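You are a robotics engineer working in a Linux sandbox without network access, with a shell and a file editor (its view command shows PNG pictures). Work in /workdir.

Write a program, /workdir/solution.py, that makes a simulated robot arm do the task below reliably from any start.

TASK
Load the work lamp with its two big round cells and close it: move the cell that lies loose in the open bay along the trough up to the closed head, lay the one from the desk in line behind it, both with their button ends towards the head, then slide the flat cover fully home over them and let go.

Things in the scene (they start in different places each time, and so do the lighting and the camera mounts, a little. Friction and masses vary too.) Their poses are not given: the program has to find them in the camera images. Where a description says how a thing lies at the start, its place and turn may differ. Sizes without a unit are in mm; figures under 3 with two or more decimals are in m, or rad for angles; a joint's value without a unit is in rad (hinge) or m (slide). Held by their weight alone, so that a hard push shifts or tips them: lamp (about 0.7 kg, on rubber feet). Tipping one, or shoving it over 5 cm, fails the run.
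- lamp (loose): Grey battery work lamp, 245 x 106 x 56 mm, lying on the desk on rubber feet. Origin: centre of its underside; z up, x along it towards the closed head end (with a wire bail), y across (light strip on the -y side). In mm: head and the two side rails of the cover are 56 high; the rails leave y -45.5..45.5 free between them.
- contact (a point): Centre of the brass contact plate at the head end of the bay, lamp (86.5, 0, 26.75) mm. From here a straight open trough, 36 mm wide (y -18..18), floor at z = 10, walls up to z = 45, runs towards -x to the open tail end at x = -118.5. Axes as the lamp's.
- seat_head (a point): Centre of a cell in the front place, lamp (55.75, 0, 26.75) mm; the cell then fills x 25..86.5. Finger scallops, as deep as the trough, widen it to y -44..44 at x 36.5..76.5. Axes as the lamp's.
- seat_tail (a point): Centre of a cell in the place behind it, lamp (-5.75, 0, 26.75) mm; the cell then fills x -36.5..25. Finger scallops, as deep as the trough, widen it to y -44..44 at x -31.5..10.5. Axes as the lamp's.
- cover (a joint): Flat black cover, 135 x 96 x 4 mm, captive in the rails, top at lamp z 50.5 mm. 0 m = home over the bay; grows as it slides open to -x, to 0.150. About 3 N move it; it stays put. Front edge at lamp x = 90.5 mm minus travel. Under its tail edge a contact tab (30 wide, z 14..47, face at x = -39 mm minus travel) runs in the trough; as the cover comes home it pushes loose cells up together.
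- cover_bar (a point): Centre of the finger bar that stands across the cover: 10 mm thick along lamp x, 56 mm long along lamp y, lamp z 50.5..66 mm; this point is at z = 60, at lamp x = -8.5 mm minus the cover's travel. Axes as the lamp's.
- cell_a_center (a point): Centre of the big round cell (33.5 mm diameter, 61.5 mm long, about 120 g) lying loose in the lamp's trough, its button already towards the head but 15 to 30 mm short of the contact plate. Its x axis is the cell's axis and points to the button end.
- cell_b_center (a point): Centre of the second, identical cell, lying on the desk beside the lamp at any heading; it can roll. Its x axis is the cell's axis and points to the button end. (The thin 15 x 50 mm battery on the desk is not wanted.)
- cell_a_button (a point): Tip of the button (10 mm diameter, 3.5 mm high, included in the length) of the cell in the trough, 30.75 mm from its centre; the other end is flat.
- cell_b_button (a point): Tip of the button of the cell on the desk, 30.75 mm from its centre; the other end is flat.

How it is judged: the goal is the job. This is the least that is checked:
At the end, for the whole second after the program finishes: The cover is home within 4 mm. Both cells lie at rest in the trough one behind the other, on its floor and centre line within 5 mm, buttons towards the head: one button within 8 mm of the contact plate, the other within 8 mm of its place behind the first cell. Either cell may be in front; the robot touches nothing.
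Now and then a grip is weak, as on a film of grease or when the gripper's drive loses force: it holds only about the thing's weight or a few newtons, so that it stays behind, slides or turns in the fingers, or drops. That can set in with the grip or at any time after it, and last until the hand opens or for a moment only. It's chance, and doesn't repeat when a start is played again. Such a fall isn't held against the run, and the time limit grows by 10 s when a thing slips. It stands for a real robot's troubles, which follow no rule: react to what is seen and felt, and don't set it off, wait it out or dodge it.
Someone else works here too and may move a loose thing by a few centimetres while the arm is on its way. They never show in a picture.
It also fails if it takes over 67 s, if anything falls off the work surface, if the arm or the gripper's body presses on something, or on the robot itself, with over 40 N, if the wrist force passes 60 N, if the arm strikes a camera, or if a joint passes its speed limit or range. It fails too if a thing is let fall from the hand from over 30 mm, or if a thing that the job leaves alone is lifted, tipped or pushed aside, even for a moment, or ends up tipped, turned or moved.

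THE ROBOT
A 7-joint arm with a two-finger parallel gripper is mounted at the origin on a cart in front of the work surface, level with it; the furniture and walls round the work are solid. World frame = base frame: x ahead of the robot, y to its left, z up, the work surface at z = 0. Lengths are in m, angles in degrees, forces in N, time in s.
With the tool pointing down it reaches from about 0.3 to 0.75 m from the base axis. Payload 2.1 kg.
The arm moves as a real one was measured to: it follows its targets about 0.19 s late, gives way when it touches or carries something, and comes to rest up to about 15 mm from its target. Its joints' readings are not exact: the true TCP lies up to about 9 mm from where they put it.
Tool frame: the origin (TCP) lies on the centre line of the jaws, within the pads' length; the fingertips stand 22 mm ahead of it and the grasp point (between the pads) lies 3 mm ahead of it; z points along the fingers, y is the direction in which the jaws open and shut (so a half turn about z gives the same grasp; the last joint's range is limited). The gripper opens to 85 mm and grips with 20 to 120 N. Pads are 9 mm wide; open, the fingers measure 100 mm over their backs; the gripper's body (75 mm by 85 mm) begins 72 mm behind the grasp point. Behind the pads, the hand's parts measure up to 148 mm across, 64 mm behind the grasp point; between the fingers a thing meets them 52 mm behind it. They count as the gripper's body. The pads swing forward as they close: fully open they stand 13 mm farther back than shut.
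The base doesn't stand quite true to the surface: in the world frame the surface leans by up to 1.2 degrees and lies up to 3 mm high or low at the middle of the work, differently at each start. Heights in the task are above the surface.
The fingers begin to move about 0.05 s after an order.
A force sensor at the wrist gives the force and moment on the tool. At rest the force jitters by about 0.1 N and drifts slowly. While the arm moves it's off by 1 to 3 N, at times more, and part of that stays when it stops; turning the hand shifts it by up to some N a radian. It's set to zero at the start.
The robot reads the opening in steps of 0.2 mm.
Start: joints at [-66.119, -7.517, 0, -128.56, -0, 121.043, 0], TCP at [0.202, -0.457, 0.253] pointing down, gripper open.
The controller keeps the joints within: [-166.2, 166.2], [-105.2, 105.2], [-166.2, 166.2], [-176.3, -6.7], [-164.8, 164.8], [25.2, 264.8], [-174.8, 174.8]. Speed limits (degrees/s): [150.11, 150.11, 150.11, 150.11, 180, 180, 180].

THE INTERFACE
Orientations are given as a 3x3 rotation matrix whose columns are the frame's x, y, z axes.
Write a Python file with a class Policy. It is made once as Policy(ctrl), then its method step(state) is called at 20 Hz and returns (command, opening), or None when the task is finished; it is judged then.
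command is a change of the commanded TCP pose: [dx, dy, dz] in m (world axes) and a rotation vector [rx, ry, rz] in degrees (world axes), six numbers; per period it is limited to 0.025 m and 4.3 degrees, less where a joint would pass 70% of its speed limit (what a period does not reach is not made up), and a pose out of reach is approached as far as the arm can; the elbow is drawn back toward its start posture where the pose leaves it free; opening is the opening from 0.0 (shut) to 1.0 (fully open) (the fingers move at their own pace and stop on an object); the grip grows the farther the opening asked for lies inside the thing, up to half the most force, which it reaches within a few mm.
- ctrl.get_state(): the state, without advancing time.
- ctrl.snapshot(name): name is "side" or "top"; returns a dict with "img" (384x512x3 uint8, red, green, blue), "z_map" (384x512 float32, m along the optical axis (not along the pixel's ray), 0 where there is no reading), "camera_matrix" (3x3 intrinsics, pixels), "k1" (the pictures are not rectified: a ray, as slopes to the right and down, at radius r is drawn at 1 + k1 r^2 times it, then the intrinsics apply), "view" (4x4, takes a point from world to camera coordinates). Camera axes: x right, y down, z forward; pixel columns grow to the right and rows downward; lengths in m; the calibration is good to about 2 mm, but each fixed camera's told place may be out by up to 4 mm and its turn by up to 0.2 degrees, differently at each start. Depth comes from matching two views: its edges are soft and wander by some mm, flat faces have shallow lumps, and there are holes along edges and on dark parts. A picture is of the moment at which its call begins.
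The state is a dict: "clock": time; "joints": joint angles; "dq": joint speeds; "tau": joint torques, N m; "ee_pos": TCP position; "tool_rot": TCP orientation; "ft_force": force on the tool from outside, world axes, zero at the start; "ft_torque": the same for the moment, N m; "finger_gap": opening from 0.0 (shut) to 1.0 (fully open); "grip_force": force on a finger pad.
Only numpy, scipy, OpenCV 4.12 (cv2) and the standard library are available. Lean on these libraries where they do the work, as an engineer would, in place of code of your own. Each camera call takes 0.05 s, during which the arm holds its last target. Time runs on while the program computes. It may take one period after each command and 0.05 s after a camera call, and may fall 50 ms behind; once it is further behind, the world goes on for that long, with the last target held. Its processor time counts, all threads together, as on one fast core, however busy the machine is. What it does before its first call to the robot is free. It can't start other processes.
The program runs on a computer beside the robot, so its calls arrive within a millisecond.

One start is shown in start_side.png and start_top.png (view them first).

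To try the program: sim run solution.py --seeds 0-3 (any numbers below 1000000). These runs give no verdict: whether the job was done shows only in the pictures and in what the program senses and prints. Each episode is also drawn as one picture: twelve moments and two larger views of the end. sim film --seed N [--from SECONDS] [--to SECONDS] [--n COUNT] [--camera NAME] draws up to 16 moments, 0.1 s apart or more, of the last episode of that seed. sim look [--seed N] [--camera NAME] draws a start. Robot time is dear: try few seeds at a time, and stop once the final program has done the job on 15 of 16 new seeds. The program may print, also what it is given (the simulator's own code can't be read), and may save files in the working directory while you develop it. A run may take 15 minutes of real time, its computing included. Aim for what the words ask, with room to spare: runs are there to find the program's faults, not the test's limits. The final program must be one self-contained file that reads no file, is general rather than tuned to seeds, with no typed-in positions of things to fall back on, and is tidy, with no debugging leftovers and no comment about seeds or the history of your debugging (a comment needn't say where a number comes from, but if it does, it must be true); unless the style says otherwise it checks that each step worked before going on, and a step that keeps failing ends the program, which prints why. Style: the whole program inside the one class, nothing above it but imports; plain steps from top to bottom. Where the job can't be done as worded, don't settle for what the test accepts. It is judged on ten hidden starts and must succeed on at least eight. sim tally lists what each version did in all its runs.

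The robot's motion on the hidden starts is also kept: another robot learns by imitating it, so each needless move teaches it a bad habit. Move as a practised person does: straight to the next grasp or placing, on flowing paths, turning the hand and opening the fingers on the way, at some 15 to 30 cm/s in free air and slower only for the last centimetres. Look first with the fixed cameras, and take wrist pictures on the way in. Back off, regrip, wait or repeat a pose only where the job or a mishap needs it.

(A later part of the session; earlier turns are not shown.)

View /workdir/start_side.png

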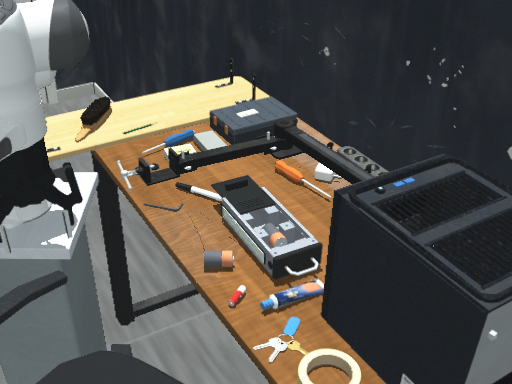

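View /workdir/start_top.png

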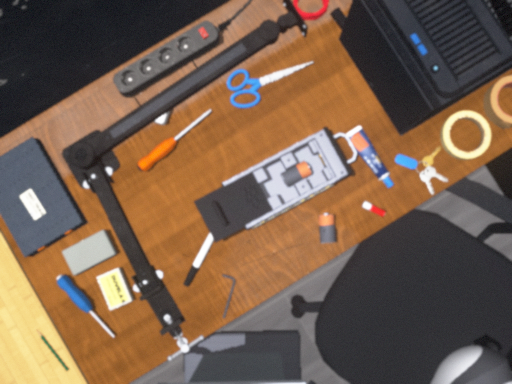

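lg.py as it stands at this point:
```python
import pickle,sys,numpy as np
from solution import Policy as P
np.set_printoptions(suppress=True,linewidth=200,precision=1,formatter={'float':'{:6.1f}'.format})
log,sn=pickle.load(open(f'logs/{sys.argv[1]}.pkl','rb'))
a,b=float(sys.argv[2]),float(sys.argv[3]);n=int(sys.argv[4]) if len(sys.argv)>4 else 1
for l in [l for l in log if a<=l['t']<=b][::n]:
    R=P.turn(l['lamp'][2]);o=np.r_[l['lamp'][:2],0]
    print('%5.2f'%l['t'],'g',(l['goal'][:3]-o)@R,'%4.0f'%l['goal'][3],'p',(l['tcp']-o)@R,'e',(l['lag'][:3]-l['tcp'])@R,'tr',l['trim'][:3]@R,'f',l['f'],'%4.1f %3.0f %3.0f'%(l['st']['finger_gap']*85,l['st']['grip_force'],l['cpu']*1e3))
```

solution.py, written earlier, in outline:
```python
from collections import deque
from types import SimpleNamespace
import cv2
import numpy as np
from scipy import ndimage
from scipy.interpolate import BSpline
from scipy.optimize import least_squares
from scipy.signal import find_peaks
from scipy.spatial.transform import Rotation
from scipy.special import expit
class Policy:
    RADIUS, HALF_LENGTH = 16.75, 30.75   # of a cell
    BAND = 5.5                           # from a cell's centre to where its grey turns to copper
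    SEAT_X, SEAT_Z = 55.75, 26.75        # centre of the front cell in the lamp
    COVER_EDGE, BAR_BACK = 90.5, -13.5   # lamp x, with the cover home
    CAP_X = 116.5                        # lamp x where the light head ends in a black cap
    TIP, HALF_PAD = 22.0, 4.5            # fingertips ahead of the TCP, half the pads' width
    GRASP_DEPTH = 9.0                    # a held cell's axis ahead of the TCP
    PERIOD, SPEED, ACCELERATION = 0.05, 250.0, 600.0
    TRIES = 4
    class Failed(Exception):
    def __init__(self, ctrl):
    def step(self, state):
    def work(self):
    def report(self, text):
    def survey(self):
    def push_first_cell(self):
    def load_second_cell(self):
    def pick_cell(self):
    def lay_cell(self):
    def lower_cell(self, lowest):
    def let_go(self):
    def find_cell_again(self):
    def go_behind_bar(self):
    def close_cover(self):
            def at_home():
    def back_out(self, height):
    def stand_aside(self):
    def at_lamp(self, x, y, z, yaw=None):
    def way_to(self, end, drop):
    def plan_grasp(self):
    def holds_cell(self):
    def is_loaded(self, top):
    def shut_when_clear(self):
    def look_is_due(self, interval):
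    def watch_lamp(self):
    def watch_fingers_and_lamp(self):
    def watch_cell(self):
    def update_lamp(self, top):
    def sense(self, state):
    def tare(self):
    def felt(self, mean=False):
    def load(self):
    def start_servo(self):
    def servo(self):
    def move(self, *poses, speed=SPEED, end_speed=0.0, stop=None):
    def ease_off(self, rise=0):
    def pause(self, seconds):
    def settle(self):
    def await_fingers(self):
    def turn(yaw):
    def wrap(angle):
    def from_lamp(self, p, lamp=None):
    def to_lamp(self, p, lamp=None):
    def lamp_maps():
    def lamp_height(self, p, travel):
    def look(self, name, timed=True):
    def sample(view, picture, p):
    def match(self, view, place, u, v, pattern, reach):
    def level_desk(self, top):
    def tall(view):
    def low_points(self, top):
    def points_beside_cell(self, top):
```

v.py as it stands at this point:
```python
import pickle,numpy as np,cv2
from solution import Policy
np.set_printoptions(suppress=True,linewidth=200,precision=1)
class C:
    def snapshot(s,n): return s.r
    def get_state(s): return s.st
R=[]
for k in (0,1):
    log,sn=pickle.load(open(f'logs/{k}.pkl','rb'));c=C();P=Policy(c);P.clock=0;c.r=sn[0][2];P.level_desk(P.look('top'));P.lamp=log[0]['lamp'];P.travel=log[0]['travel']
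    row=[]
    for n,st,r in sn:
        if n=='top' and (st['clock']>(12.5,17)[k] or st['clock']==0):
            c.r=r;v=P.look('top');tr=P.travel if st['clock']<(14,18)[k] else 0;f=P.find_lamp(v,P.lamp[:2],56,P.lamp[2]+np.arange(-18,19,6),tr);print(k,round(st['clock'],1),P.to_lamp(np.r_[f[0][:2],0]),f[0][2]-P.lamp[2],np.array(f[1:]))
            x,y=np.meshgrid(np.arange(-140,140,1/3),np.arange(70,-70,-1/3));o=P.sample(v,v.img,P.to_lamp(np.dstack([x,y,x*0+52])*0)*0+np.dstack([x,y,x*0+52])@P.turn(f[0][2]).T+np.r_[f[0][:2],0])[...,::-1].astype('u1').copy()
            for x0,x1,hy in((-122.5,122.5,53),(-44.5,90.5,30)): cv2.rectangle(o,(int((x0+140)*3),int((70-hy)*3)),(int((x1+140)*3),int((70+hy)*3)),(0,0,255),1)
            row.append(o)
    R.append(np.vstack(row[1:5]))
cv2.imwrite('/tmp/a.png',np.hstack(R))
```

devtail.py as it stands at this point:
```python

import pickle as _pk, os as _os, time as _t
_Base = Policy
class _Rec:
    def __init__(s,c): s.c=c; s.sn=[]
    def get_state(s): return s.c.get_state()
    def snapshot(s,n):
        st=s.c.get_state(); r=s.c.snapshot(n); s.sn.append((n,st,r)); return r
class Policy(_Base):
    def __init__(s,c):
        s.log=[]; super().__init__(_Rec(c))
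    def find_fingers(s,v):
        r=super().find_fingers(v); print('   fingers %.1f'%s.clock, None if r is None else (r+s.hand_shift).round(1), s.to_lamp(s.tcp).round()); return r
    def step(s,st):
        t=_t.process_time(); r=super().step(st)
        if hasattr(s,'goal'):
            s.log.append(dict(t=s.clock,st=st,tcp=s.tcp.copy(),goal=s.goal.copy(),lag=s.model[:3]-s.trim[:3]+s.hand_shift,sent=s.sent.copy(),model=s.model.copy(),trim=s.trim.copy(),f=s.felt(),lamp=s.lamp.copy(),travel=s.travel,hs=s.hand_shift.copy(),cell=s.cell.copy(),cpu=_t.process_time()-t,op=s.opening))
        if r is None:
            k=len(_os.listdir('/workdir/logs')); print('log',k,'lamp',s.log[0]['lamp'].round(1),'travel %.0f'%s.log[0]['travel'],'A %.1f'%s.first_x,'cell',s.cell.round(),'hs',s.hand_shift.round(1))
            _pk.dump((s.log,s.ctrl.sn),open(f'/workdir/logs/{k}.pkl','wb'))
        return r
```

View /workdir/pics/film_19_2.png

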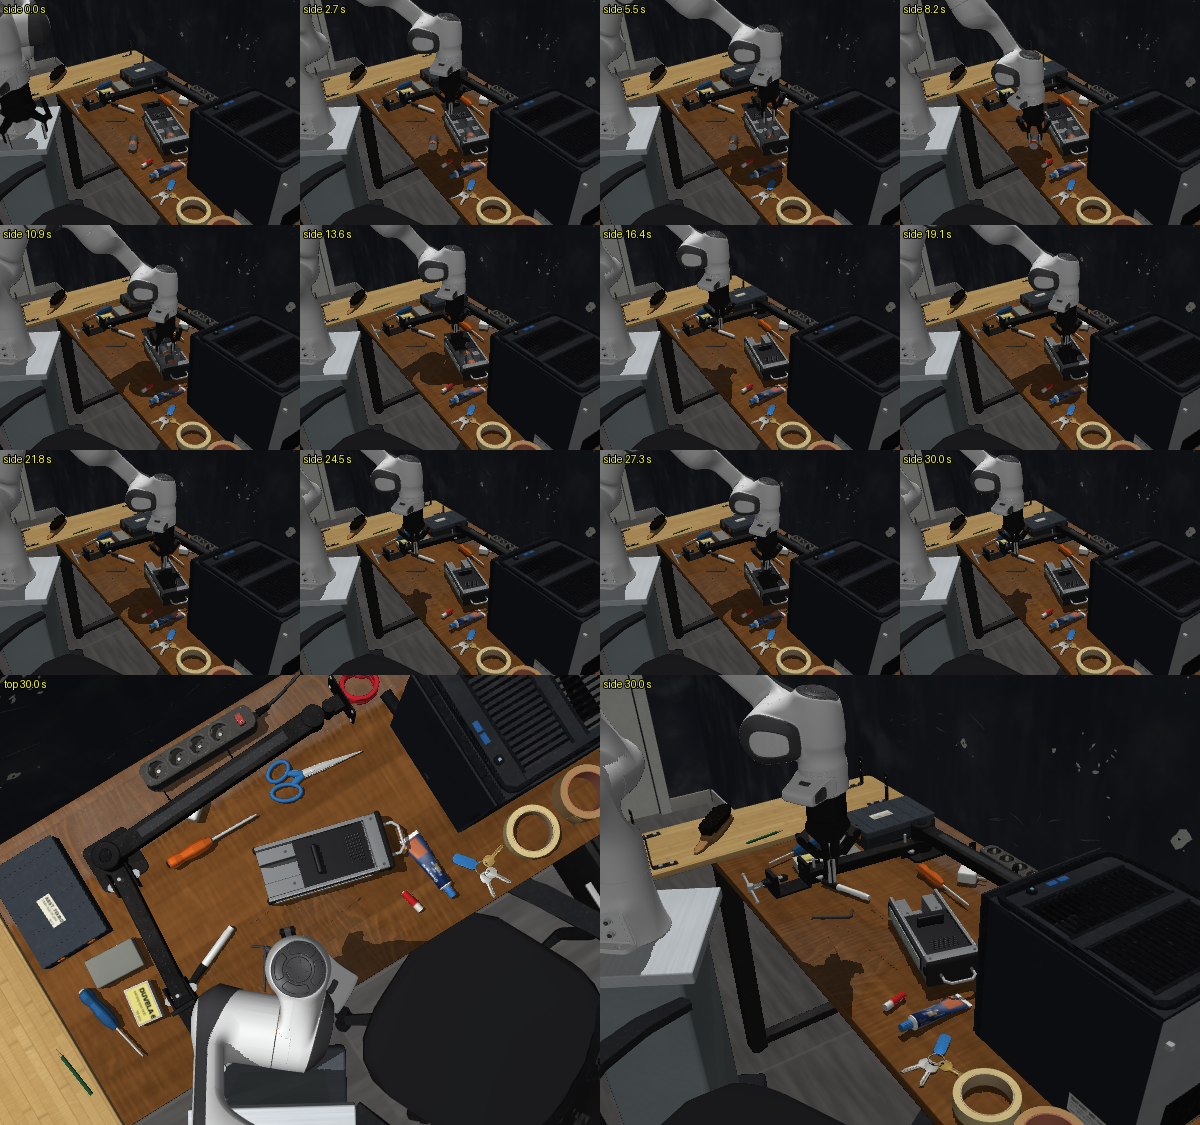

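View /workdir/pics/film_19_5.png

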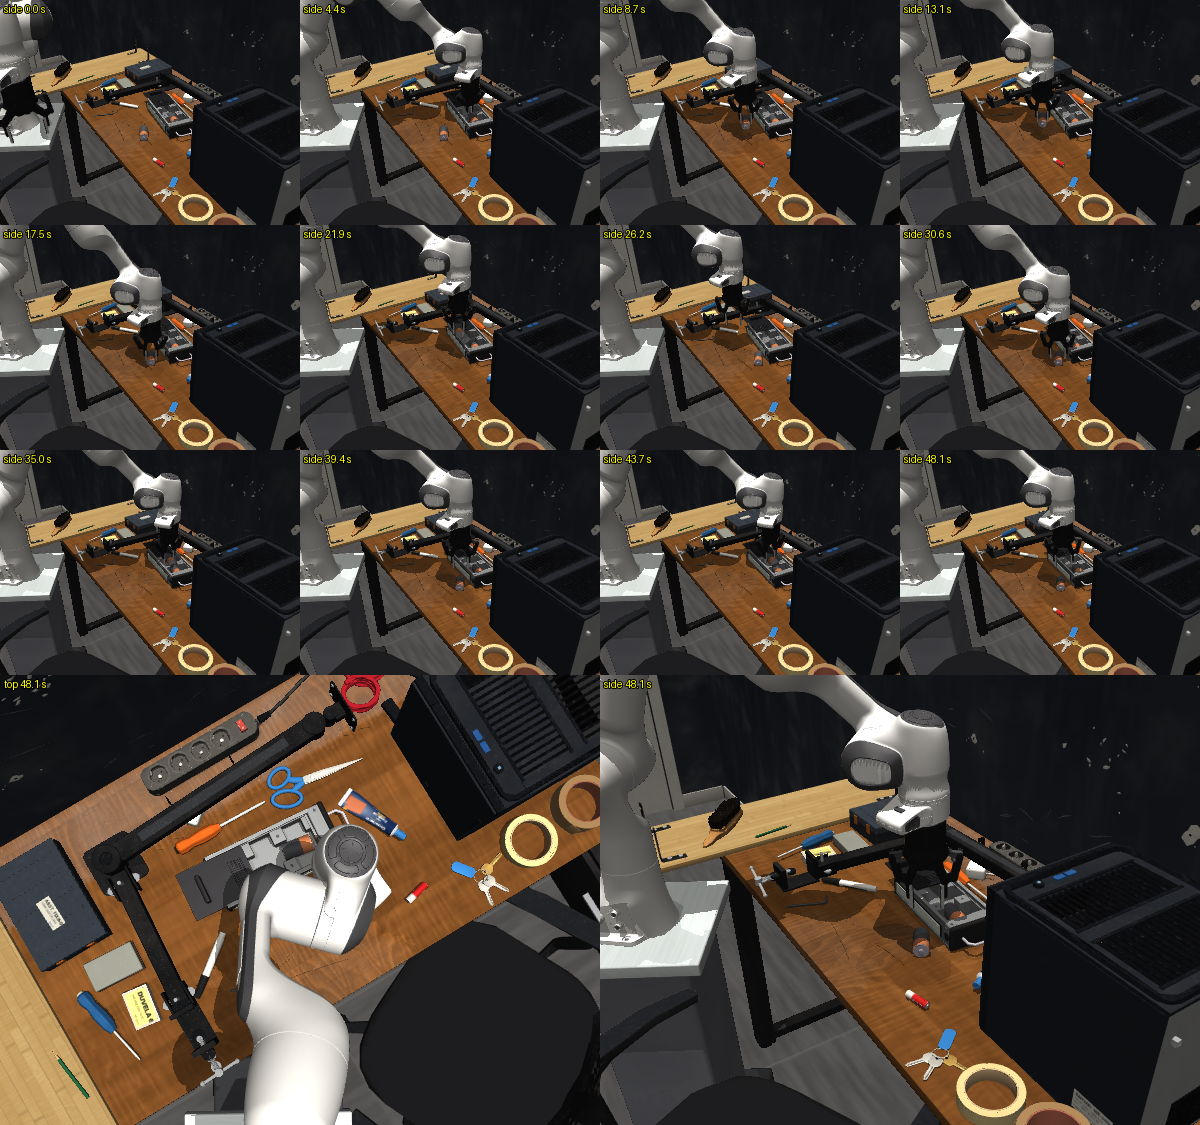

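```bash
cd /workdir; cat > rp.py <<'E'
import pickle,numpy as np,cv2
from solution import Policy
np.set_printoptions(suppress=True,linewidth=200,precision=1)
class C:
    def snapshot(s,n): return s.d[n]
    def get_state(s): return s.d['state']
def replay(k):
    log,sn=pickle.load(open(f'logs/{k}.pkl','rb'));c=C();c.d={'state':sn[0][1],'top':sn[0][2],'side':sn[1][2]};P=Policy(c);P.sense(c.d['state']);P.survey()
    def at(s):
        c.d[s[0]]=s[2];P.sense(s[1]);return P.look(s[0])
    return P,log,sn,at
E
cat > v.py <<'E'
from rp import *
R=[];R2=[]
for k in range(5):
    P,log,sn,at=replay(k);row=[]
    v=at(sn[0]);l=P.to_lamp(P.low_points(v));h=P.lamp_height(l,P.travel)
    s=at(sn[1]);ls=P.to_lamp(s.points.reshape(-1,3))
    print('cover z',[np.median(q[(abs(q[:,0]+100)<30)&(abs(q[:,1])<35)&(q[:,2]>20),2]).round(1) for q in (l,ls)],'head',[np.median(q[(abs(q[:,0]-104)<6)&(abs(q[:,1])<35)&(q[:,2]>20),2]).round(1) for q in (l,ls)],'desk',np.median(l[(abs(l[:,0])<150)&(abs(abs(l[:,1])-100)<30)&(abs(l[:,2])<10),2]).round(1))
    for s in sn[2:]:
        if s[0]=='side' and s[1]['clock']<3.5:
            v=at(s);o=P.find_fingers(v);print(k,s[1]['clock'],o@P.turn(P.lamp[2]),P.side_ray@P.turn(P.lamp[2])*10)
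            y,z=np.meshgrid(np.arange(-25,25,.25),np.arange(-50,35,.25));im=P.sample(v,v.img*1.5,P.tcp+o+np.dstack([y*0+4.5,y,z])@P.tool.T)[...,::-1].clip(0,255).astype('u1').copy()
            cv2.rectangle(im,(100-30,18*4),(130,72*4),(0,0,255));row.append(im)
    R.append(np.vstack(row))
cv2.imwrite('/tmp/a.png',np.hstack(R))
E
python3 v.py
```

View /tmp/a.png

```text
cover z [np.float64(50.4), np.float64(48.7)] head [np.float64(55.1), np.float64(55.2)] desk -0.9
0 2.7 [-8.   3.1 -4.2] [-6.7  5.2 -5.3]
0 3.0 [-8.   1.7 -3.4] [-6.5  5.5 -5.2]
cover z [np.float64(49.8), np.float64(50.7)] head [np.float64(55.7), np.float64(54.3)] desk -1.1
1 2.8083 [-2.7  3.2 -4.5] [-8.4  2.1 -4.9]
1 3.1083 [-2.9  2.3 -4.1] [-8.4  2.4 -4.9]
cover z [np.float64(51.0), np.float64(50.3)] head [np.float64(56.8), np.float64(54.9)] desk -0.5
2 2.5667 [ 0.1 -0.  -1.4] [-7.4  4.1 -5.3]
2 2.9167 [-0.3 -0.8 -0.7] [-7.2  4.5 -5.3]
cover z [np.float64(50.1), np.float64(50.1)] head [np.float64(54.4), np.float64(57.5)] desk -0.5
3 2.625 [-2.2 -3.8  0.9] [-8.1  2.3 -5.4]
3 2.925 [-3.2 -4.4  0.8] [-8.   2.7 -5.3]
cover z [np.float64(50.2), np.float64(50.6)] head [np.float64(56.1), np.float64(56.2)] desk -0.9
4 2.5917 [-2.1  2.6  2.7] [-8.1  2.3 -5.4]
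4 2.8917 [-2.8  2.   3.1] [-8.   2.7 -5.3]
```

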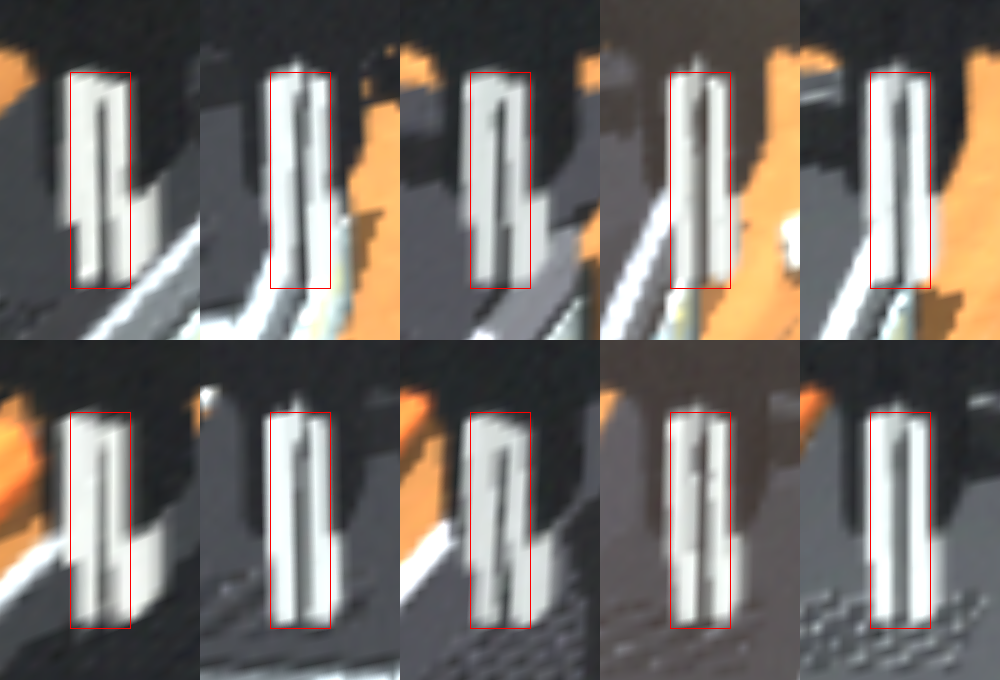

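```bash
cd /workdir; cat > exp.py <<'E'
_B2=Policy
class Policy(_B2):
    def touch(s,name,a,b):
        yield from s.move(s.at_lamp(*a),speed=80); yield from s.pause(.7); s.tare(); H=[]
        def stop():
            H.append((s.to_lamp(s.tcp),s.felt())); return s.load()>2.2
        yield from s.move(s.at_lamp(*b),speed=12,stop=stop)
        print(name,H[-1][0].round(1),H[-1][1].round(1),'4 ticks before',H[-4][0].round(1)); s.ease_off()
        yield from s.move(s.at_lamp(*a),speed=80)
    def work(s):
        s.survey(); s.opening=0
        yield from s.move(*s.way_to(s.at_lamp(-20,0,95),45),stop=s.watch_fingers_and_lamp); yield from s.pause(1)
        s.find_fingers(s.look('side'))
        yield from s.touch('floor 32',(-20,0,42),(-20,0,15))
        yield from s.move(s.at_lamp(-20,0,58))
        yield from s.touch('x high 20.5',(-10,0,58),(35,0,58))
        yield from s.touch('x mid',(8,0,46),(35,0,46))
        yield from s.touch('x low',(8,0,40),(35,0,40))
        yield from s.move(s.at_lamp(-20,0,60))
        yield from s.move(s.at_lamp(-20,0,90))
        yield from s.touch('cover 72.5',(-90,0,86),(-90,0,60))
        yield from s.move(s.at_lamp(-90,0,100));yield from s.pause(.6);s.find_fingers(s.look('side'))
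        yield from s.move(s.at_lamp(-170,0,100));yield from s.pause(.6);s.find_fingers(s.look('side'))
        p=np.r_[s.cell[:2],110,s.goal[3]]
        yield from s.move(p);yield from s.pause(.6);s.find_fingers(s.look('side'))
        yield from s.move(p+[0,0,0,180]);yield from s.pause(.6);s.find_fingers(s.look('side'))
        s.opening=60
        yield from s.move(np.array([330,-560,450,20.]));yield from s.pause(.6);s.look('side')
        s.opening=0
        yield from s.move(np.array([330,-560,450,-15.]));yield from s.pause(.6);s.look('side')
E
python3 - <<'E'
s=open('/workdir/devtail.py').read()
s=s.replace("s.sn.append((n,st,r)); return r","s.sn.append((n,st,dict(r,z_map=r['z_map'].astype('f4')))) if len(s.sn)<44 else None; return r")
open('/workdir/devtail.py','w').write(s)
E
ls -la logs; cat solution.py devtail.py exp.py > dev.py; sim run dev.py --seeds 4-5
```

```text
total 196748
drwxr-xr-x 2 agent agent     4096 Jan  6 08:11 .
drwxr-xr-x 5 agent agent     4096 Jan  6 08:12 ..
-rw-r--r-- 1 agent agent 40546697 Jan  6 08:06 0.pkl
-rw-r--r-- 1 agent agent 53066946 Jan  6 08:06 1.pkl
-rw-r--r-- 1 agent agent 32152061 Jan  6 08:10 2.pkl
-rw-r--r-- 1 agent agent 37820017 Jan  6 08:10 3.pkl
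-rw-r--r-- 1 agent agent 37866717 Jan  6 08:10 4.pkl
-rw-r--r-- 1 agent agent        0 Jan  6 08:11 5.pkl
seed 4: ran (35.84 s, 0.29 s of it while the program computed)
  peaks (forces smoothed over 0.04 s; joint_speed as a share of its limit): {'wrist_N': 7.37, 'joint_speed': 0.44}
  printed:
       fingers 2.6 [-4.3  1.7  0.7] [ 24. -92. 148.]
       fingers 2.9 [-5.3  0.5  1.2] [-11. -33. 125.]
       fingers 4.2 [-6.1  1.8  0.3] [-18.   3.  96.]
    floor 32 [-20.   -0.2  36.3] [ 0.1 -1.5  2.4] 4 ticks before [-19.7   0.5  38.1]
    x high 20.5 [24.8  0.  58.1] [-2.  -0.3  1. ] 4 ticks before [24.6 -0.1 58. ]
    x mid [22.5  1.1 45.8] [-2.  -0.2  1.3] 4 ticks before [21.3  0.1 46.3]
    x low [22.3 -0.5 42.1] [-2.3 -0.3  0.1] 4 ticks before [20.3 -1.4 40.9]
    cover 72.5 [-90.9  -1.9  76.6] [-1.3 -4.1  6.5] 4 ticks before [-90.8  -2.2  79.3]
       fingers 22.3 [-6.7  0.8  0.3] [-90.   2. 103.]
       fingers 23.7 [-7.1  2.3 -0.6] [-170.   -2.  101.]
       fingers 25.6 [-4.8  1.6  0.1] [   9. -134.  112.]
       fingers 29.2 [-4.8  2.3 -0.4] [  11. -131.  109.]
    log 7 lamp [605.1 -82.3 -76.1] travel 145 A 29.8 cell [ 480. -124.   17. -101.] hs [-4.8  1.1  0.9]
seed 5: ran (35.38 s, 0.33 s of it while the program computed)
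  peaks (forces smoothed over 0.04 s; joint_speed as a share of its limit): {'wrist_N': 7.03, 'joint_speed': 0.41}
  printed:
       fingers 2.9 [-2.7  4.7 -0.8] [ 14. -81. 144.]
       fingers 3.2 [-3.8  1.7  0.7] [-16. -22. 119.]
       fingers 4.5 [-3.7  3.3  0.8] [-19.   2.  96.]
    floor 32 [-20.2  -0.2  35.1] [ 0.3 -0.1  3.7] 4 ticks before [-19.8   0.9  37.4]
    x high 20.5 [20.9 -0.  58. ] [-2.1 -0.1  1.2] 4 ticks before [18.9  0.2 58. ]
    x mid [18.6 -0.8 47.1] [-4.  -0.2  0.9] 4 ticks before [14.5 -1.4 46.4]
    x low [18.2 -1.8 39.4] [-2.3  0.1 -0.5] 4 ticks before [18.  -2.1 39.1]
    cover 72.5 [-91.   -2.1  75.5] [ 0.  -0.5  2.2] 4 ticks before [-91.1  -2.2  79.3]
       fingers 21.6 [-4.2  2.  -0.1] [-90.   2. 104.]
       fingers 23.0 [-5.1  2.5  0.5] [-169.   -2.  101.]
       fingers 25.1 [-2.3  5.  -2. ] [  63. -137.  111.]
       fingers 28.7 [-1.8  4.3 -1.3] [  66. -137.  111.]
    log 6 lamp [622.8 -20.5 -70.9] travel 139 A 29.2 cell [ 516. -127.   17.  -94.] hs [-3.2  3.2 -0. ]
seed 4 drawn, picture: /workdir/pics/film_21_4.png
seed 5 drawn, picture: /workdir/pics/film_21_5.png
2 run
```

```bash
cd /workdir; python3 lg.py 7 7.5 17 3 | cut -c1-65,118-; python3 lg.py 3 3.9 5.1| cut -c1-65,118-; cat > v.py <<'E'
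from rp import *
R=[]
for k in (6,7):
    P,log,sn,at=replay(k);row=[]
    for s in sn[-2:]:
            v=at(s)
            x,z=np.meshgrid(np.arange(-60,60,.3),np.arange(-90,40,.3));im=P.sample(v,v.img*1.5,P.tcp+np.dstack([x,x*0,z])@P.tool.T)[...,::-1].clip(0,255).astype('u1').copy()
            row.append(im)
    R.append(np.hstack(row))
cv2.imwrite('/tmp/a.png',np.vstack(R))
E
python3 v.py
```

View /tmp/a.png

```text
 7.54 g [ -10.0    0.0   58.0]  -76 p [  -8.4    0.0   61.1] e [  0.1   -0.2    0.1]  0.0   0   0
 7.69 g [ -10.0    0.0   58.0]  -76 p [  -9.0    0.0   61.0] e [ -0.0   -0.1    0.1]  0.0   0   1
 7.84 g [ -10.0    0.0   58.0]  -76 p [  -9.8    0.2   61.0] e [  0.0    0.1   -0.2]  0.0   0   0
 7.99 g [  -8.2    0.0   58.0]  -76 p [ -10.0    0.2   60.9] e [ -0.2   -0.0    0.0]  0.0   0   1
 8.14 g [  -6.4    0.0   58.0]  -76 p [  -9.4   -0.1   60.7] e [  0.1   -0.0    0.2]  0.0   0   1
 8.29 g [  -4.6    0.0   58.0]  -76 p [  -7.8   -1.3   59.6] e [ -0.2   -0.0    0.4]  0.0   0   1
 8.44 g [  -2.8    0.0   58.0]  -76 p [  -6.1   -2.6   58.2] e [ -0.4   -0.3    0.2]  0.0   0   1
 8.59 g [  -1.0    0.0   58.0]  -76 p [  -4.7   -3.5   57.4] e [  0.2   -0.3   -0.1]  0.0   0   1
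 8.74 g [   0.8    0.0   58.0]  -76 p [  -3.4   -3.9   57.3] e [  0.0   -0.3   -0.1]  0.0   0   1
 8.89 g [   2.6    0.0   58.0]  -76 p [  -1.3   -2.8   57.9] e [ -0.2   -0.2    0.4]  0.0   0   1
 9.04 g [   4.4   -0.0   58.0]  -76 p [   1.0   -0.9   58.3] e [ -0.3   -0.6    0.3]  0.0   0   1
 9.19 g [   6.2    0.0   58.0]  -76 p [   2.7    0.4   58.0] e [ -0.6   -0.6    0.8] -0.0   0   0
 9.34 g [   8.0    0.0   58.0]  -76 p [   4.6    0.7   58.0] e [ -0.4   -0.3    0.8] -0.0   0   1
 9.49 g [   9.8    0.0   58.0]  -76 p [   6.8    0.7   58.0] e [ -0.5   -0.1    0.7] -0.0   0   1
 9.64 g [  11.6    0.0   58.0]  -76 p [   8.9    0.6   58.0] e [ -0.2    0.0    0.8] -0.0   0   1
 9.79 g [  13.4    0.0   58.0]  -76 p [  10.6    0.4   58.0] e [ -0.1   -0.1    0.6]  0.0   0   1
 9.94 g [  15.2   -0.0   58.0]  -76 p [  12.3    0.3   58.0] e [ -0.3   -0.1    0.6]  0.0   0   1
10.09 g [  17.0   -0.0   58.0]  -76 p [  14.0    0.2   58.0] e [ -0.4   -0.4    0.3]  0.0   0   1
10.24 g [  18.8    0.0   58.0]  -76 p [  15.8    0.1   58.0] e [ -0.9   -0.1    0.3]  0.0   0   1
10.39 g [  20.6   -0.0   58.0]  -76 p [  17.5    0.1   58.0] e [ -0.5   -0.3    0.3] -0.0   0   1
10.54 g [  22.4   -0.0   58.0]  -76 p [  19.4    0.2   58.1] e [ -0.5   -0.5    0.6] -0.0   0   2
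10.69 g [  24.2   -0.0   58.0]  -76 p [  21.4    0.1   58.1] e [ -0.3   -0.4    0.6] -0.0   0   1
10.84 g [  26.0    0.0   58.0]  -76 p [  23.5   -0.0   58.1] e [ -0.3   -0.4    0.4] -0.0   0   1
10.99 g [  27.8    0.0   58.0]  -76 p [  24.6   -0.1   58.0] e [ -1.7   -0.2    0.9] -0.0   1   1
11.14 g [  23.3    0.0   58.1]  -76 p [  24.8    0.0   58.1] e [ -2.0   -0.3    1.0] -0.0   1   3
11.29 g [  12.3    0.0   58.0]  -76 p [  24.8    0.1   58.1] e [ -2.1   -0.4    1.0] -0.0   1   0
11.44 g [   0.3    0.0   58.0]  -76 p [  23.9    0.5   58.1] e [ -0.0   -0.5    0.3]  0.0   0   1
11.59 g [  -9.0    0.0   58.0]  -76 p [  17.6    2.6   57.7] e [  0.7   -0.4    0.3]  0.0   0   1
11.74 g [  -8.8    0.0   57.2]  -76 p [   3.0    4.7   54.8] e [ -0.6   -0.0    0.1]  0.0   0   1
11.89 g [   0.4   -0.0   51.1]  -76 p [  -9.5    5.0   51.9] e [ -0.6   -0.8    0.7]  0.0   0   1
12.04 g [   7.3   -0.0   46.4]  -76 p [  -9.6    3.4   50.6] e [ -0.1   -0.1    0.2]  0.0   0   1
12.19 g [   8.0    0.0   46.0]  -76 p [  -0.5    0.0   49.5] e [ -0.2   -0.1    0.4]  0.0   0   0
12.34 g [   8.0    0.0   46.0]  -76 p [   7.4   -2.8   49.0] e [  0.4   -0.2    0.9]  0.0   0   0
12.49 g [   8.0    0.0   46.0]  -76 p [   9.1   -3.0   48.8] e [ -0.2   -0.3    0.2]  0.0   0   0
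12.64 g [   8.0    0.0   46.0]  -76 p [   9.3   -2.5   48.7] e [ -0.1   -0.4    0.4]  0.0   0   0
12.79 g [   8.0    0.0   46.0]  -76 p [   9.3   -2.2   48.5] e [ -0.0   -0.2    0.5]  0.0   0   0
12.94 g [   9.2    0.0   46.0]  -76 p [   9.0   -1.8   47.9] e [  0.2   -0.4   -0.1]  0.0   0   1
13.09 g [  11.0    0.0   46.0]  -76 p [   8.4   -1.3   46.8] e [ -0.1   -0.1   -0.1]  0.0   0   1
13.24 g [  12.8    0.0   46.0]  -76 p [   8.4   -1.2   45.7] e [ -0.1   -0.1   -0.1]  0.0   0   1
13.39 g [  14.6   -0.0   46.0]  -76 p [   8.4   -1.2   45.3] e [ -0.2    0.0    0.0]  0.0   0   1
13.54 g [  16.4   -0.0   46.0]  -76 p [   9.1   -1.4   45.3] e [ -0.1    0.2   -0.1]  0.0   0   1
13.69 g [  18.2   -0.0   46.0]  -76 p [  11.9   -2.2   45.5] e [ -0.6   -0.0   -0.0]  0.0   0   1
13.84 g [  20.0   -0.0   46.0]  -76 p [  16.3   -2.0   46.2] e [  0.4    0.3    0.1]  0.0   0   1
13.99 g [  21.8    0.0   46.0]  -76 p [  19.9   -0.8   46.6] e [  0.0    0.0    0.0]  0.0   0   1
14.14 g [  23.6   -0.0   46.0]  -76 p [  21.8    0.5   46.1] e [ -0.1    0.2    0.0]  0.0   0   0
14.29 g [  18.0    0.7   45.8]  -76 p [  22.5    1.3   45.9] e [ -2.5   -0.3    0.4] -0.0   1   1
14.44 g [   9.0    0.1   46.0]  -76 p [  22.2    1.4   45.8] e [ -0.1   -0.1    0.3]  0.0   0   1
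14.59 g [   8.0    0.0   44.5]  -76 p [  20.2    2.2   45.6] e [  0.6   -0.5    0.1]  0.0   0   1
14.74 g [   8.0    0.0   40.0]  -76 p [  15.3    4.1   45.4] e [  0.5   -0.2   -0.1]  0.0   0   1
14.89 g [   8.0    0.0   40.0]  -76 p [  10.7    3.6   42.8] e [  0.2    0.4   -0.9]  0.0   0   0
15.04 g [   8.0    0.0   40.0]  -76 p [   8.0    0.8   39.7] e [  0.5   -0.2   -0.1]  0.0   0   0
15.19 g [   8.0    0.0   40.0]  -76 p [   7.4   -0.5   38.5] e [  0.4   -0.0   -0.4]  0.0   0   0
15.34 g [   8.0    0.0   40.0]  -76 p [   7.4   -0.5   38.5] e [  0.5    0.2   -0.1]  0.0   0   0
15.49 g [   8.6   -0.0   40.0]  -76 p [   7.5   -0.2   38.6] e [ -0.2   -0.1    0.0]  0.0   0   1
15.64 g [  10.4    0.0   40.0]  -76 p [   7.6    0.2   38.8] e [ -0.1   -0.0    0.1]  0.0   0   1
15.79 g [  12.2   -0.0   40.0]  -76 p [   7.7    0.6   38.9] e [ -0.2   -0.3    0.1]  0.0   0   1
15.94 g [  14.0    0.0   40.0]  -76 p [   8.7    0.5   39.0] e [ -0.1   -0.1   -0.1]  0.0   0   1
16.09 g [  15.8    0.0   40.0]  -76 p [  11.0   -0.3   39.0] e [ -0.0   -0.3   -0.5]  0.0   0   1
16.24 g [  17.6   -0.0   40.0]  -76 p [  13.4   -1.2   39.0] e [ -0.4   -0.5   -0.0]  0.0   0   1
16.39 g [  19.4   -0.0   40.0]  -76 p [  15.5   -1.9   39.1] e [ -0.2   -0.2   -0.1]  0.0   0   0
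16.54 g [  21.2   -0.0   40.0]  -76 p [  17.4   -2.4   39.3] e [  0.0   -0.2   -0.1]  0.0   0   1
16.69 g [  23.0    0.0   40.0]  -76 p [  19.5   -1.8   40.4] e [  0.0    0.0   -0.1]  0.0   0   1
16.84 g [  24.8   -0.0   40.0]  -76 p [  21.7   -0.7   41.8] e [ -0.5   -0.5   -0.1]  0.0   0   1
16.99 g [  13.9   -0.2   40.9]  -76 p [  22.3   -0.5   42.1] e [ -2.1   -0.5   -0.3] -0.0   1   1
 3.92 g [  -3.0   -0.0   46.0]  -76 p [ -12.2    5.8   48.7] e [ -0.2   -0.0   -0.6]  0.0   0   1
 3.98 g [  -1.0   -0.0   46.0]  -76 p [  -9.7    4.9   46.9] e [  0.7   -0.5   -0.3]  0.0   0   0
 4.03 g [   1.0   -0.0   46.0]  -76 p [  -6.8    3.8   45.4] e [  0.5   -0.2   -0.9]  0.0   0   1
 4.08 g [   3.0   -0.0   46.0]  -76 p [  -3.9    2.8   44.4] e [  0.0   -0.4   -1.0]  0.0   0   0
 4.12 g [   5.0   -0.0   46.0]  -76 p [  -1.2    1.8   43.8] e [  0.7    0.1   -0.8]  0.0   0   1
 4.17 g [   7.0   -0.0   46.0]  -76 p [   1.2    1.0   43.6] e [  1.3   -0.4    0.4]  0.0   0   1
 4.22 g [   9.0   -0.0   46.0]  -76 p [   3.3    0.5   43.6] e [  0.2    0.8    0.1]  0.0   0   1
 4.28 g [  11.0   -0.0   46.0]  -76 p [   5.0    0.1   43.5] e [ -0.1    0.5   -0.2]  0.0   0   0
 4.33 g [  13.0   -0.0   46.0]  -76 p [   6.5   -0.3   43.5] e [  0.1    0.3   -0.0]  0.0   0   1
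 4.38 g [  14.5    0.0   46.0]  -76 p [   7.9   -0.7   43.4] e [ -0.3    0.3    0.2]  0.0   0   1
 4.42 g [  15.4    0.0   46.0]  -76 p [   9.3   -1.2   43.3] e [ -0.2    0.5    0.5]  0.0   0   1
 4.47 g [  16.3    0.0   46.0]  -76 p [  10.5   -1.7   43.2] e [ -0.5    0.2    0.2]  0.0   0   1
 4.53 g [  17.2    0.0   46.0]  -76 p [  11.8   -2.2   43.1] e [ -0.4    0.4    0.1]  0.0   0   1
 4.58 g [  18.1    0.0   46.0]  -76 p [  13.1   -2.6   43.1] e [ -0.7    0.2   -0.1]  0.0   0   0
 4.62 g [  19.0    0.0   46.0]  -76 p [  14.4   -2.9   43.3] e [ -0.1    0.1   -0.4]  0.0   0   1
 4.67 g [  19.9    0.0   46.0]  -76 p [  15.8   -3.1   43.5] e [ -0.0    0.2   -0.5]  0.0   0   1
 4.72 g [  20.8    0.0   46.0]  -76 p [  16.3   -2.9   43.8] e [ -1.2    0.3   -0.5]  0.0   1   1
 4.78 g [  21.7    0.0   46.0]  -76 p [  16.4   -2.3   44.2] e [ -1.0    0.2   -0.3] -0.0   1   1
 4.83 g [  22.6    0.0   46.0]  -76 p [  16.6   -1.7   44.6] e [ -1.3    0.3    0.1] -0.0   1   0
 4.88 g [  23.5    0.0   46.0]  -76 p [  16.9   -1.1   45.1] e [ -2.0    0.5    0.1] -0.0   1   1
 4.92 g [  24.4    0.0   46.0]  -76 p [  17.2   -0.5   45.6] e [ -2.7   -1.3    0.4]  0.0   2   1
 4.97 g [  19.2   -1.4   48.4]  -76 p [  20.5   -1.4   47.7] e [ -3.5   -1.8    0.6]  0.0   2   1
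 5.03 g [  17.2   -1.4   50.6]  -76 p [  20.6   -1.5   47.7] e [ -4.1   -1.4    0.5]  0.0   2   1
 5.08 g [  15.2   -1.4   54.7]  -76 p [  20.5   -1.5   47.6] e [ -3.8   -1.6    0.7]  0.0   2   1
```

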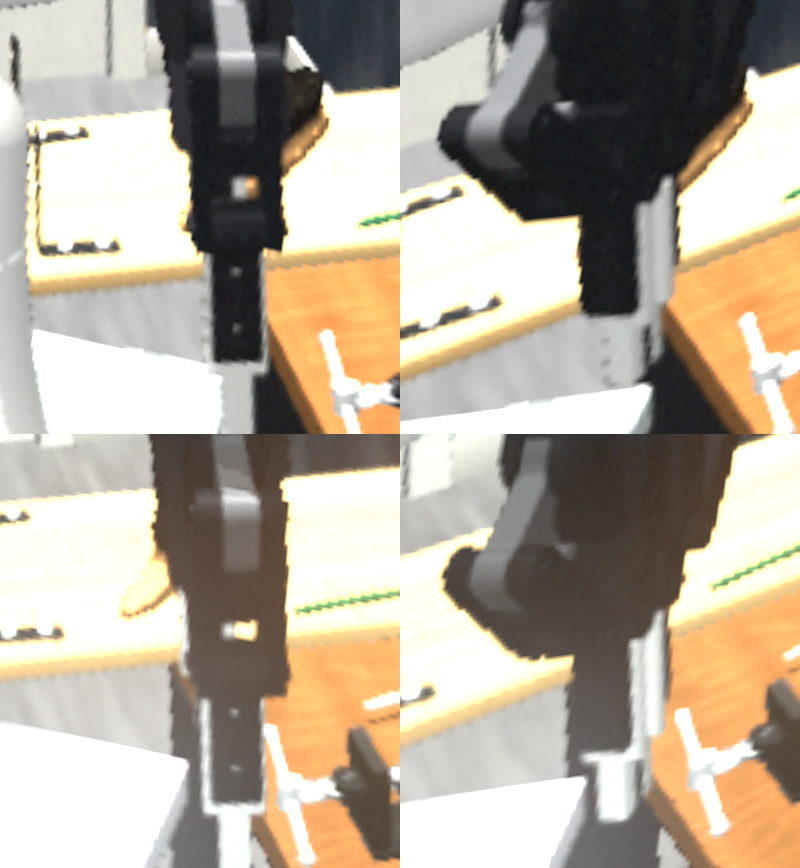

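```bash
cd /workdir; cat > v.py <<'E'
from rp import *
R=[]
for k in (6,7,3,4,2):
    P,log,sn,at=replay(k);T=P.turn(P.lamp[2])
    for s in sn:
        t=s[1]['clock']
        if (k>5 and 22<t<30) or (k<5 and 6<t<13):
            v=at(s)
            try: print(k,s[0],round(t,1),P.match_lamp(v,P.lamp)@T[:2,:2],P.bands(v,P.from_lamp([-40,0,43.5]),T[:,0],120)-40-5.5)
            except Exception as e: print(e)
E
python3 v.py; python3 lg.py 6 8 17 2 | cut -c1-65,118- | grep -B3 -A2 '\[ *-[1-9]\.[0-9] *[-0-9. ]*\] '
```

```text
6 side 23.0 [0. 0.] [53.5]
6 side 25.1 [-1.  1.] [53.5]
6 side 28.7 [-1.  1.] [53.5]
7 side 22.3 [1. 0.] [55.5]
7 side 23.7 [0. 0.] [55.5]
7 side 25.6 [0. 0.] [55.5]
7 side 29.2 [0. 0.] [55.5]
3 side 6.3 [0. 1.] [50.5]
3 top 7.9 [0. 0.] [49.]
3 top 8.3 [0. 0.] [49.]
3 top 8.7 [0. 0.] [49.5]
3 top 9.1 [-0. -1.] [49.5]
3 top 12.4 [0. 0.] [-13.5  49.5]
4 side 6.1 [ 1. -0.] [50.5]
4 top 7.8 [0. 0.] [50.]
4 top 8.2 [0. 0.] [49.5]
4 top 8.6 [0. 0.] [50.]
4 top 9.0 [ 0. -1.] [50.]
4 top 12.3 [ 0. -1.] [-12.5  50. ]
2 side 6.2 [0. 0.] [55.]
2 top 8.2 [0. 0.] [54.5]
2 top 8.6 [0. 0.] [54.5]
2 top 9.0 [0. 0.] [54.5]
2 top 9.4 [-1. -0.] [54.5]
2 top 12.8 [-1. -0.] [-12.5  54.5]
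 8.03 g [ -10.0   -0.0   58.0]  -71 p [  -9.1   -0.8   62.2] e [ -0.3    0.4   -0.2]  0.0   0   0
 8.12 g [ -10.0   -0.0   58.0]  -71 p [  -9.7   -0.6   62.2] e [ -0.1    0.2   -0.4]  0.0   0   0
 8.22 g [ -10.0   -0.0   58.0]  -71 p [ -10.2   -0.6   61.9] e [ -0.2    0.2   -0.4]  0.0   0   1
 8.32 g [  -8.8   -0.0   58.0]  -71 p [ -10.5   -0.8   61.0] e [ -0.1    0.1    0.2]  0.0   0   1
 8.43 g [  -7.6   -0.0   58.0]  -71 p [ -10.7   -1.4   59.7] e [  0.2    0.3   -0.4]  0.0   0   1
 8.53 g [  -6.4   -0.0   58.0]  -71 p [ -10.2   -2.1   58.5] e [ -0.0    0.1   -0.2]  0.0   0   1
 8.62 g [  -5.2   -0.0   58.0]  -71 p [  -9.2   -2.9   57.6] e [ -0.2    0.2   -0.0]  0.0   0   1
 8.72 g [  -4.0   -0.0   58.0]  -71 p [  -7.9   -3.6   57.2] e [  0.3    0.4   -0.1]  0.0   0   1
 8.82 g [  -2.8   -0.0   58.0]  -71 p [  -6.6   -3.7   57.3] e [ -0.1   -0.2    0.2]  0.0   0   1
 8.93 g [  -1.6   -0.0   58.0]  -71 p [  -5.1   -2.9   57.8] e [  0.0   -0.0    0.3]  0.0   0   1
 9.03 g [  -0.4   -0.0   58.0]  -71 p [  -3.6   -1.6   58.3] e [ -0.5   -0.3    0.0]  0.0   0   1
 9.12 g [   0.8   -0.0   58.0]  -71 p [  -2.5   -0.5   58.2] e [ -0.8   -0.0    0.3]  0.0   0   1
 9.22 g [   2.0    0.0   58.0]  -71 p [  -1.5    0.4   58.0] e [ -0.7   -0.1    0.4] -0.0   0   1
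 9.32 g [   3.2   -0.0   58.0]  -71 p [  -0.3    0.9   57.9] e [ -0.7    0.3    0.9] -0.0   0   1
 9.43 g [   4.4    0.0   58.0]  -71 p [   1.1    1.1   57.9] e [ -0.7   -0.2    0.4] -0.0   0   1
--
10.72 g [  20.0   -0.0   58.0]  -71 p [  16.9    0.2   58.0] e [ -0.4    0.2    0.4] -0.0   0   1
10.82 g [  21.2   -0.0   58.0]  -71 p [  18.2    0.2   58.0] e [ -0.6    0.1    0.5] -0.0   0   1
10.93 g [  22.4   -0.0   58.0]  -71 p [  19.6    0.1   58.0] e [ -0.6   -0.4    0.6] -0.0   0   2
11.03 g [  19.4   -0.0   58.0]  -71 p [  20.9   -0.0   58.0] e [ -2.1   -0.1    1.2] -0.0   1   2
11.12 g [  12.4   -0.0   58.0]  -71 p [  20.8    0.0   58.1] e [ -1.1   -0.0    0.4] -0.0   1   1
11.22 g [   4.4   -0.0   58.0]  -71 p [  20.7    0.0   58.0] e [ -0.5   -0.1    0.5] -0.0   1   1
11.32 g [  -3.6   -0.0   58.0]  -71 p [  19.7    0.5   58.0] e [  0.7   -0.1    0.0]  0.0   0   1
11.43 g [  -8.9   -0.0   58.0]  -71 p [  15.9    2.0   57.9] e [  0.6   -0.7    0.7]  0.0   0   1
11.53 g [ -10.0   -0.0   58.0]  -71 p [   8.1    3.9   56.8] e [  0.3   -0.4   -0.1]  0.0   0   1
11.62 g [  -6.3    0.0   55.5]  -71 p [  -1.3    5.1   54.8] e [ -0.0    0.6    0.8]  0.0   0   1
11.72 g [   0.4    0.0   51.1]  -71 p [  -8.4    5.2   52.8] e [ -0.6   -0.1   -0.0]  0.0   0   1
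11.82 g [   6.3    0.0   47.1]  -71 p [ -10.3    3.9   51.3] e [ -0.2   -0.4    0.3]  0.0   0   1
11.93 g [   7.9   -0.0   46.1]  -71 p [  -7.3    1.7   50.4] e [ -0.2    0.3    0.0]  0.0   0   1
12.03 g [   8.0   -0.0   46.0]  -71 p [  -1.1   -0.8   49.9] e [  0.0   -0.1    0.7]  0.0   0   0
12.12 g [   8.0   -0.0   46.0]  -71 p [   4.7   -2.8   49.8] e [  0.6    0.5    0.4]  0.0   0   0
12.22 g [   8.0   -0.0   46.0]  -71 p [   8.0   -3.6   49.8] e [  0.4    0.3    0.5]  0.0   0   0
--
13.53 g [  18.2   -0.0   46.0]  -71 p [  11.7   -1.4   45.7] e [ -0.2   -0.2   -0.1]  0.0   0   1
13.62 g [  19.4   -0.0   46.0]  -71 p [  14.5   -1.4   46.4] e [ -0.3    0.0   -0.3]  0.0   0   1
13.72 g [  20.6    0.0   46.0]  -71 p [  17.4   -1.0   47.0] e [  0.1    0.2   -0.1]  0.0   0   1
13.82 g [  14.1   -0.4   46.7]  -71 p [  18.4   -0.5   47.0] e [ -2.3    0.1    0.9] -0.0   1   1
13.93 g [   9.1   -0.1   46.1]  -71 p [  18.2   -0.0   47.0] e [ -1.3    0.1    0.6] -0.0   1   1
14.03 g [   8.0   -0.0   44.5]  -71 p [  17.9    0.0   46.9] e [  0.1    0.1   -0.1]  0.0   0   1
14.12 g [   8.0   -0.0   40.9]  -71 p [  16.7    0.3   46.4] e [ -0.3   -0.3    0.3]  0.0   0   1
--
15.72 g [  18.2   -0.0   40.0]  -71 p [  14.7   -0.7   39.0] e [ -0.0    0.1   -0.4]  0.0   0   1
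15.82 g [  19.4   -0.0   40.0]  -71 p [  15.9   -1.2   39.1] e [  0.1    0.2   -0.2]  0.0   0   0
15.93 g [  20.6    0.0   40.0]  -71 p [  17.0   -1.7   39.1] e [ -0.3   -0.2   -0.0]  0.0   0   1
16.02 g [  21.8   -0.0   40.0]  -71 p [  18.1   -2.1   39.1] e [ -2.1   -0.2    0.5]  0.0   1   0
16.12 g [  23.0   -0.0   40.0]  -71 p [  18.0   -2.1   39.1] e [ -1.6    0.0    0.2] -0.0   1   1
16.23 g [  24.2   -0.0   40.0]  -71 p [  18.1   -1.9   39.2] e [ -1.9   -0.0   -0.5]  0.0   1   1
16.32 g [  13.8   -1.0   39.6]  -71 p [  18.3   -1.6   39.5] e [ -3.0   -0.4   -0.4] -0.0   2   1
16.43 g [   9.1   -0.2   39.9]  -71 p [  18.2   -1.4   39.6] e [ -1.5   -0.5   -0.5] -0.0   1   1
16.52 g [   6.8   -0.0   40.9]  -71 p [  17.8   -1.3   39.6] e [ -0.2    0.1   -0.5] -0.0   0   1
16.62 g [   0.7    0.0   45.2]  -71 p [  17.0   -0.9   39.6] e [  0.1    0.2   -0.2]  0.0   0   1
16.73 g [  -9.9   -0.0   52.8]  -71 p [  14.9    0.0   39.6] e [  0.5   -0.0   -0.4]  0.0   0   1
16.82 g [ -17.2    0.0   58.0]  -71 p [  10.3    2.6   41.0] e [  0.9   -0.9   -0.7]  0.0   0   1
16.93 g [ -19.4    0.0   59.6]  -71 p [   2.0    7.7   45.4] e [  0.7    0.2   -0.4]  0.0   0   1
```

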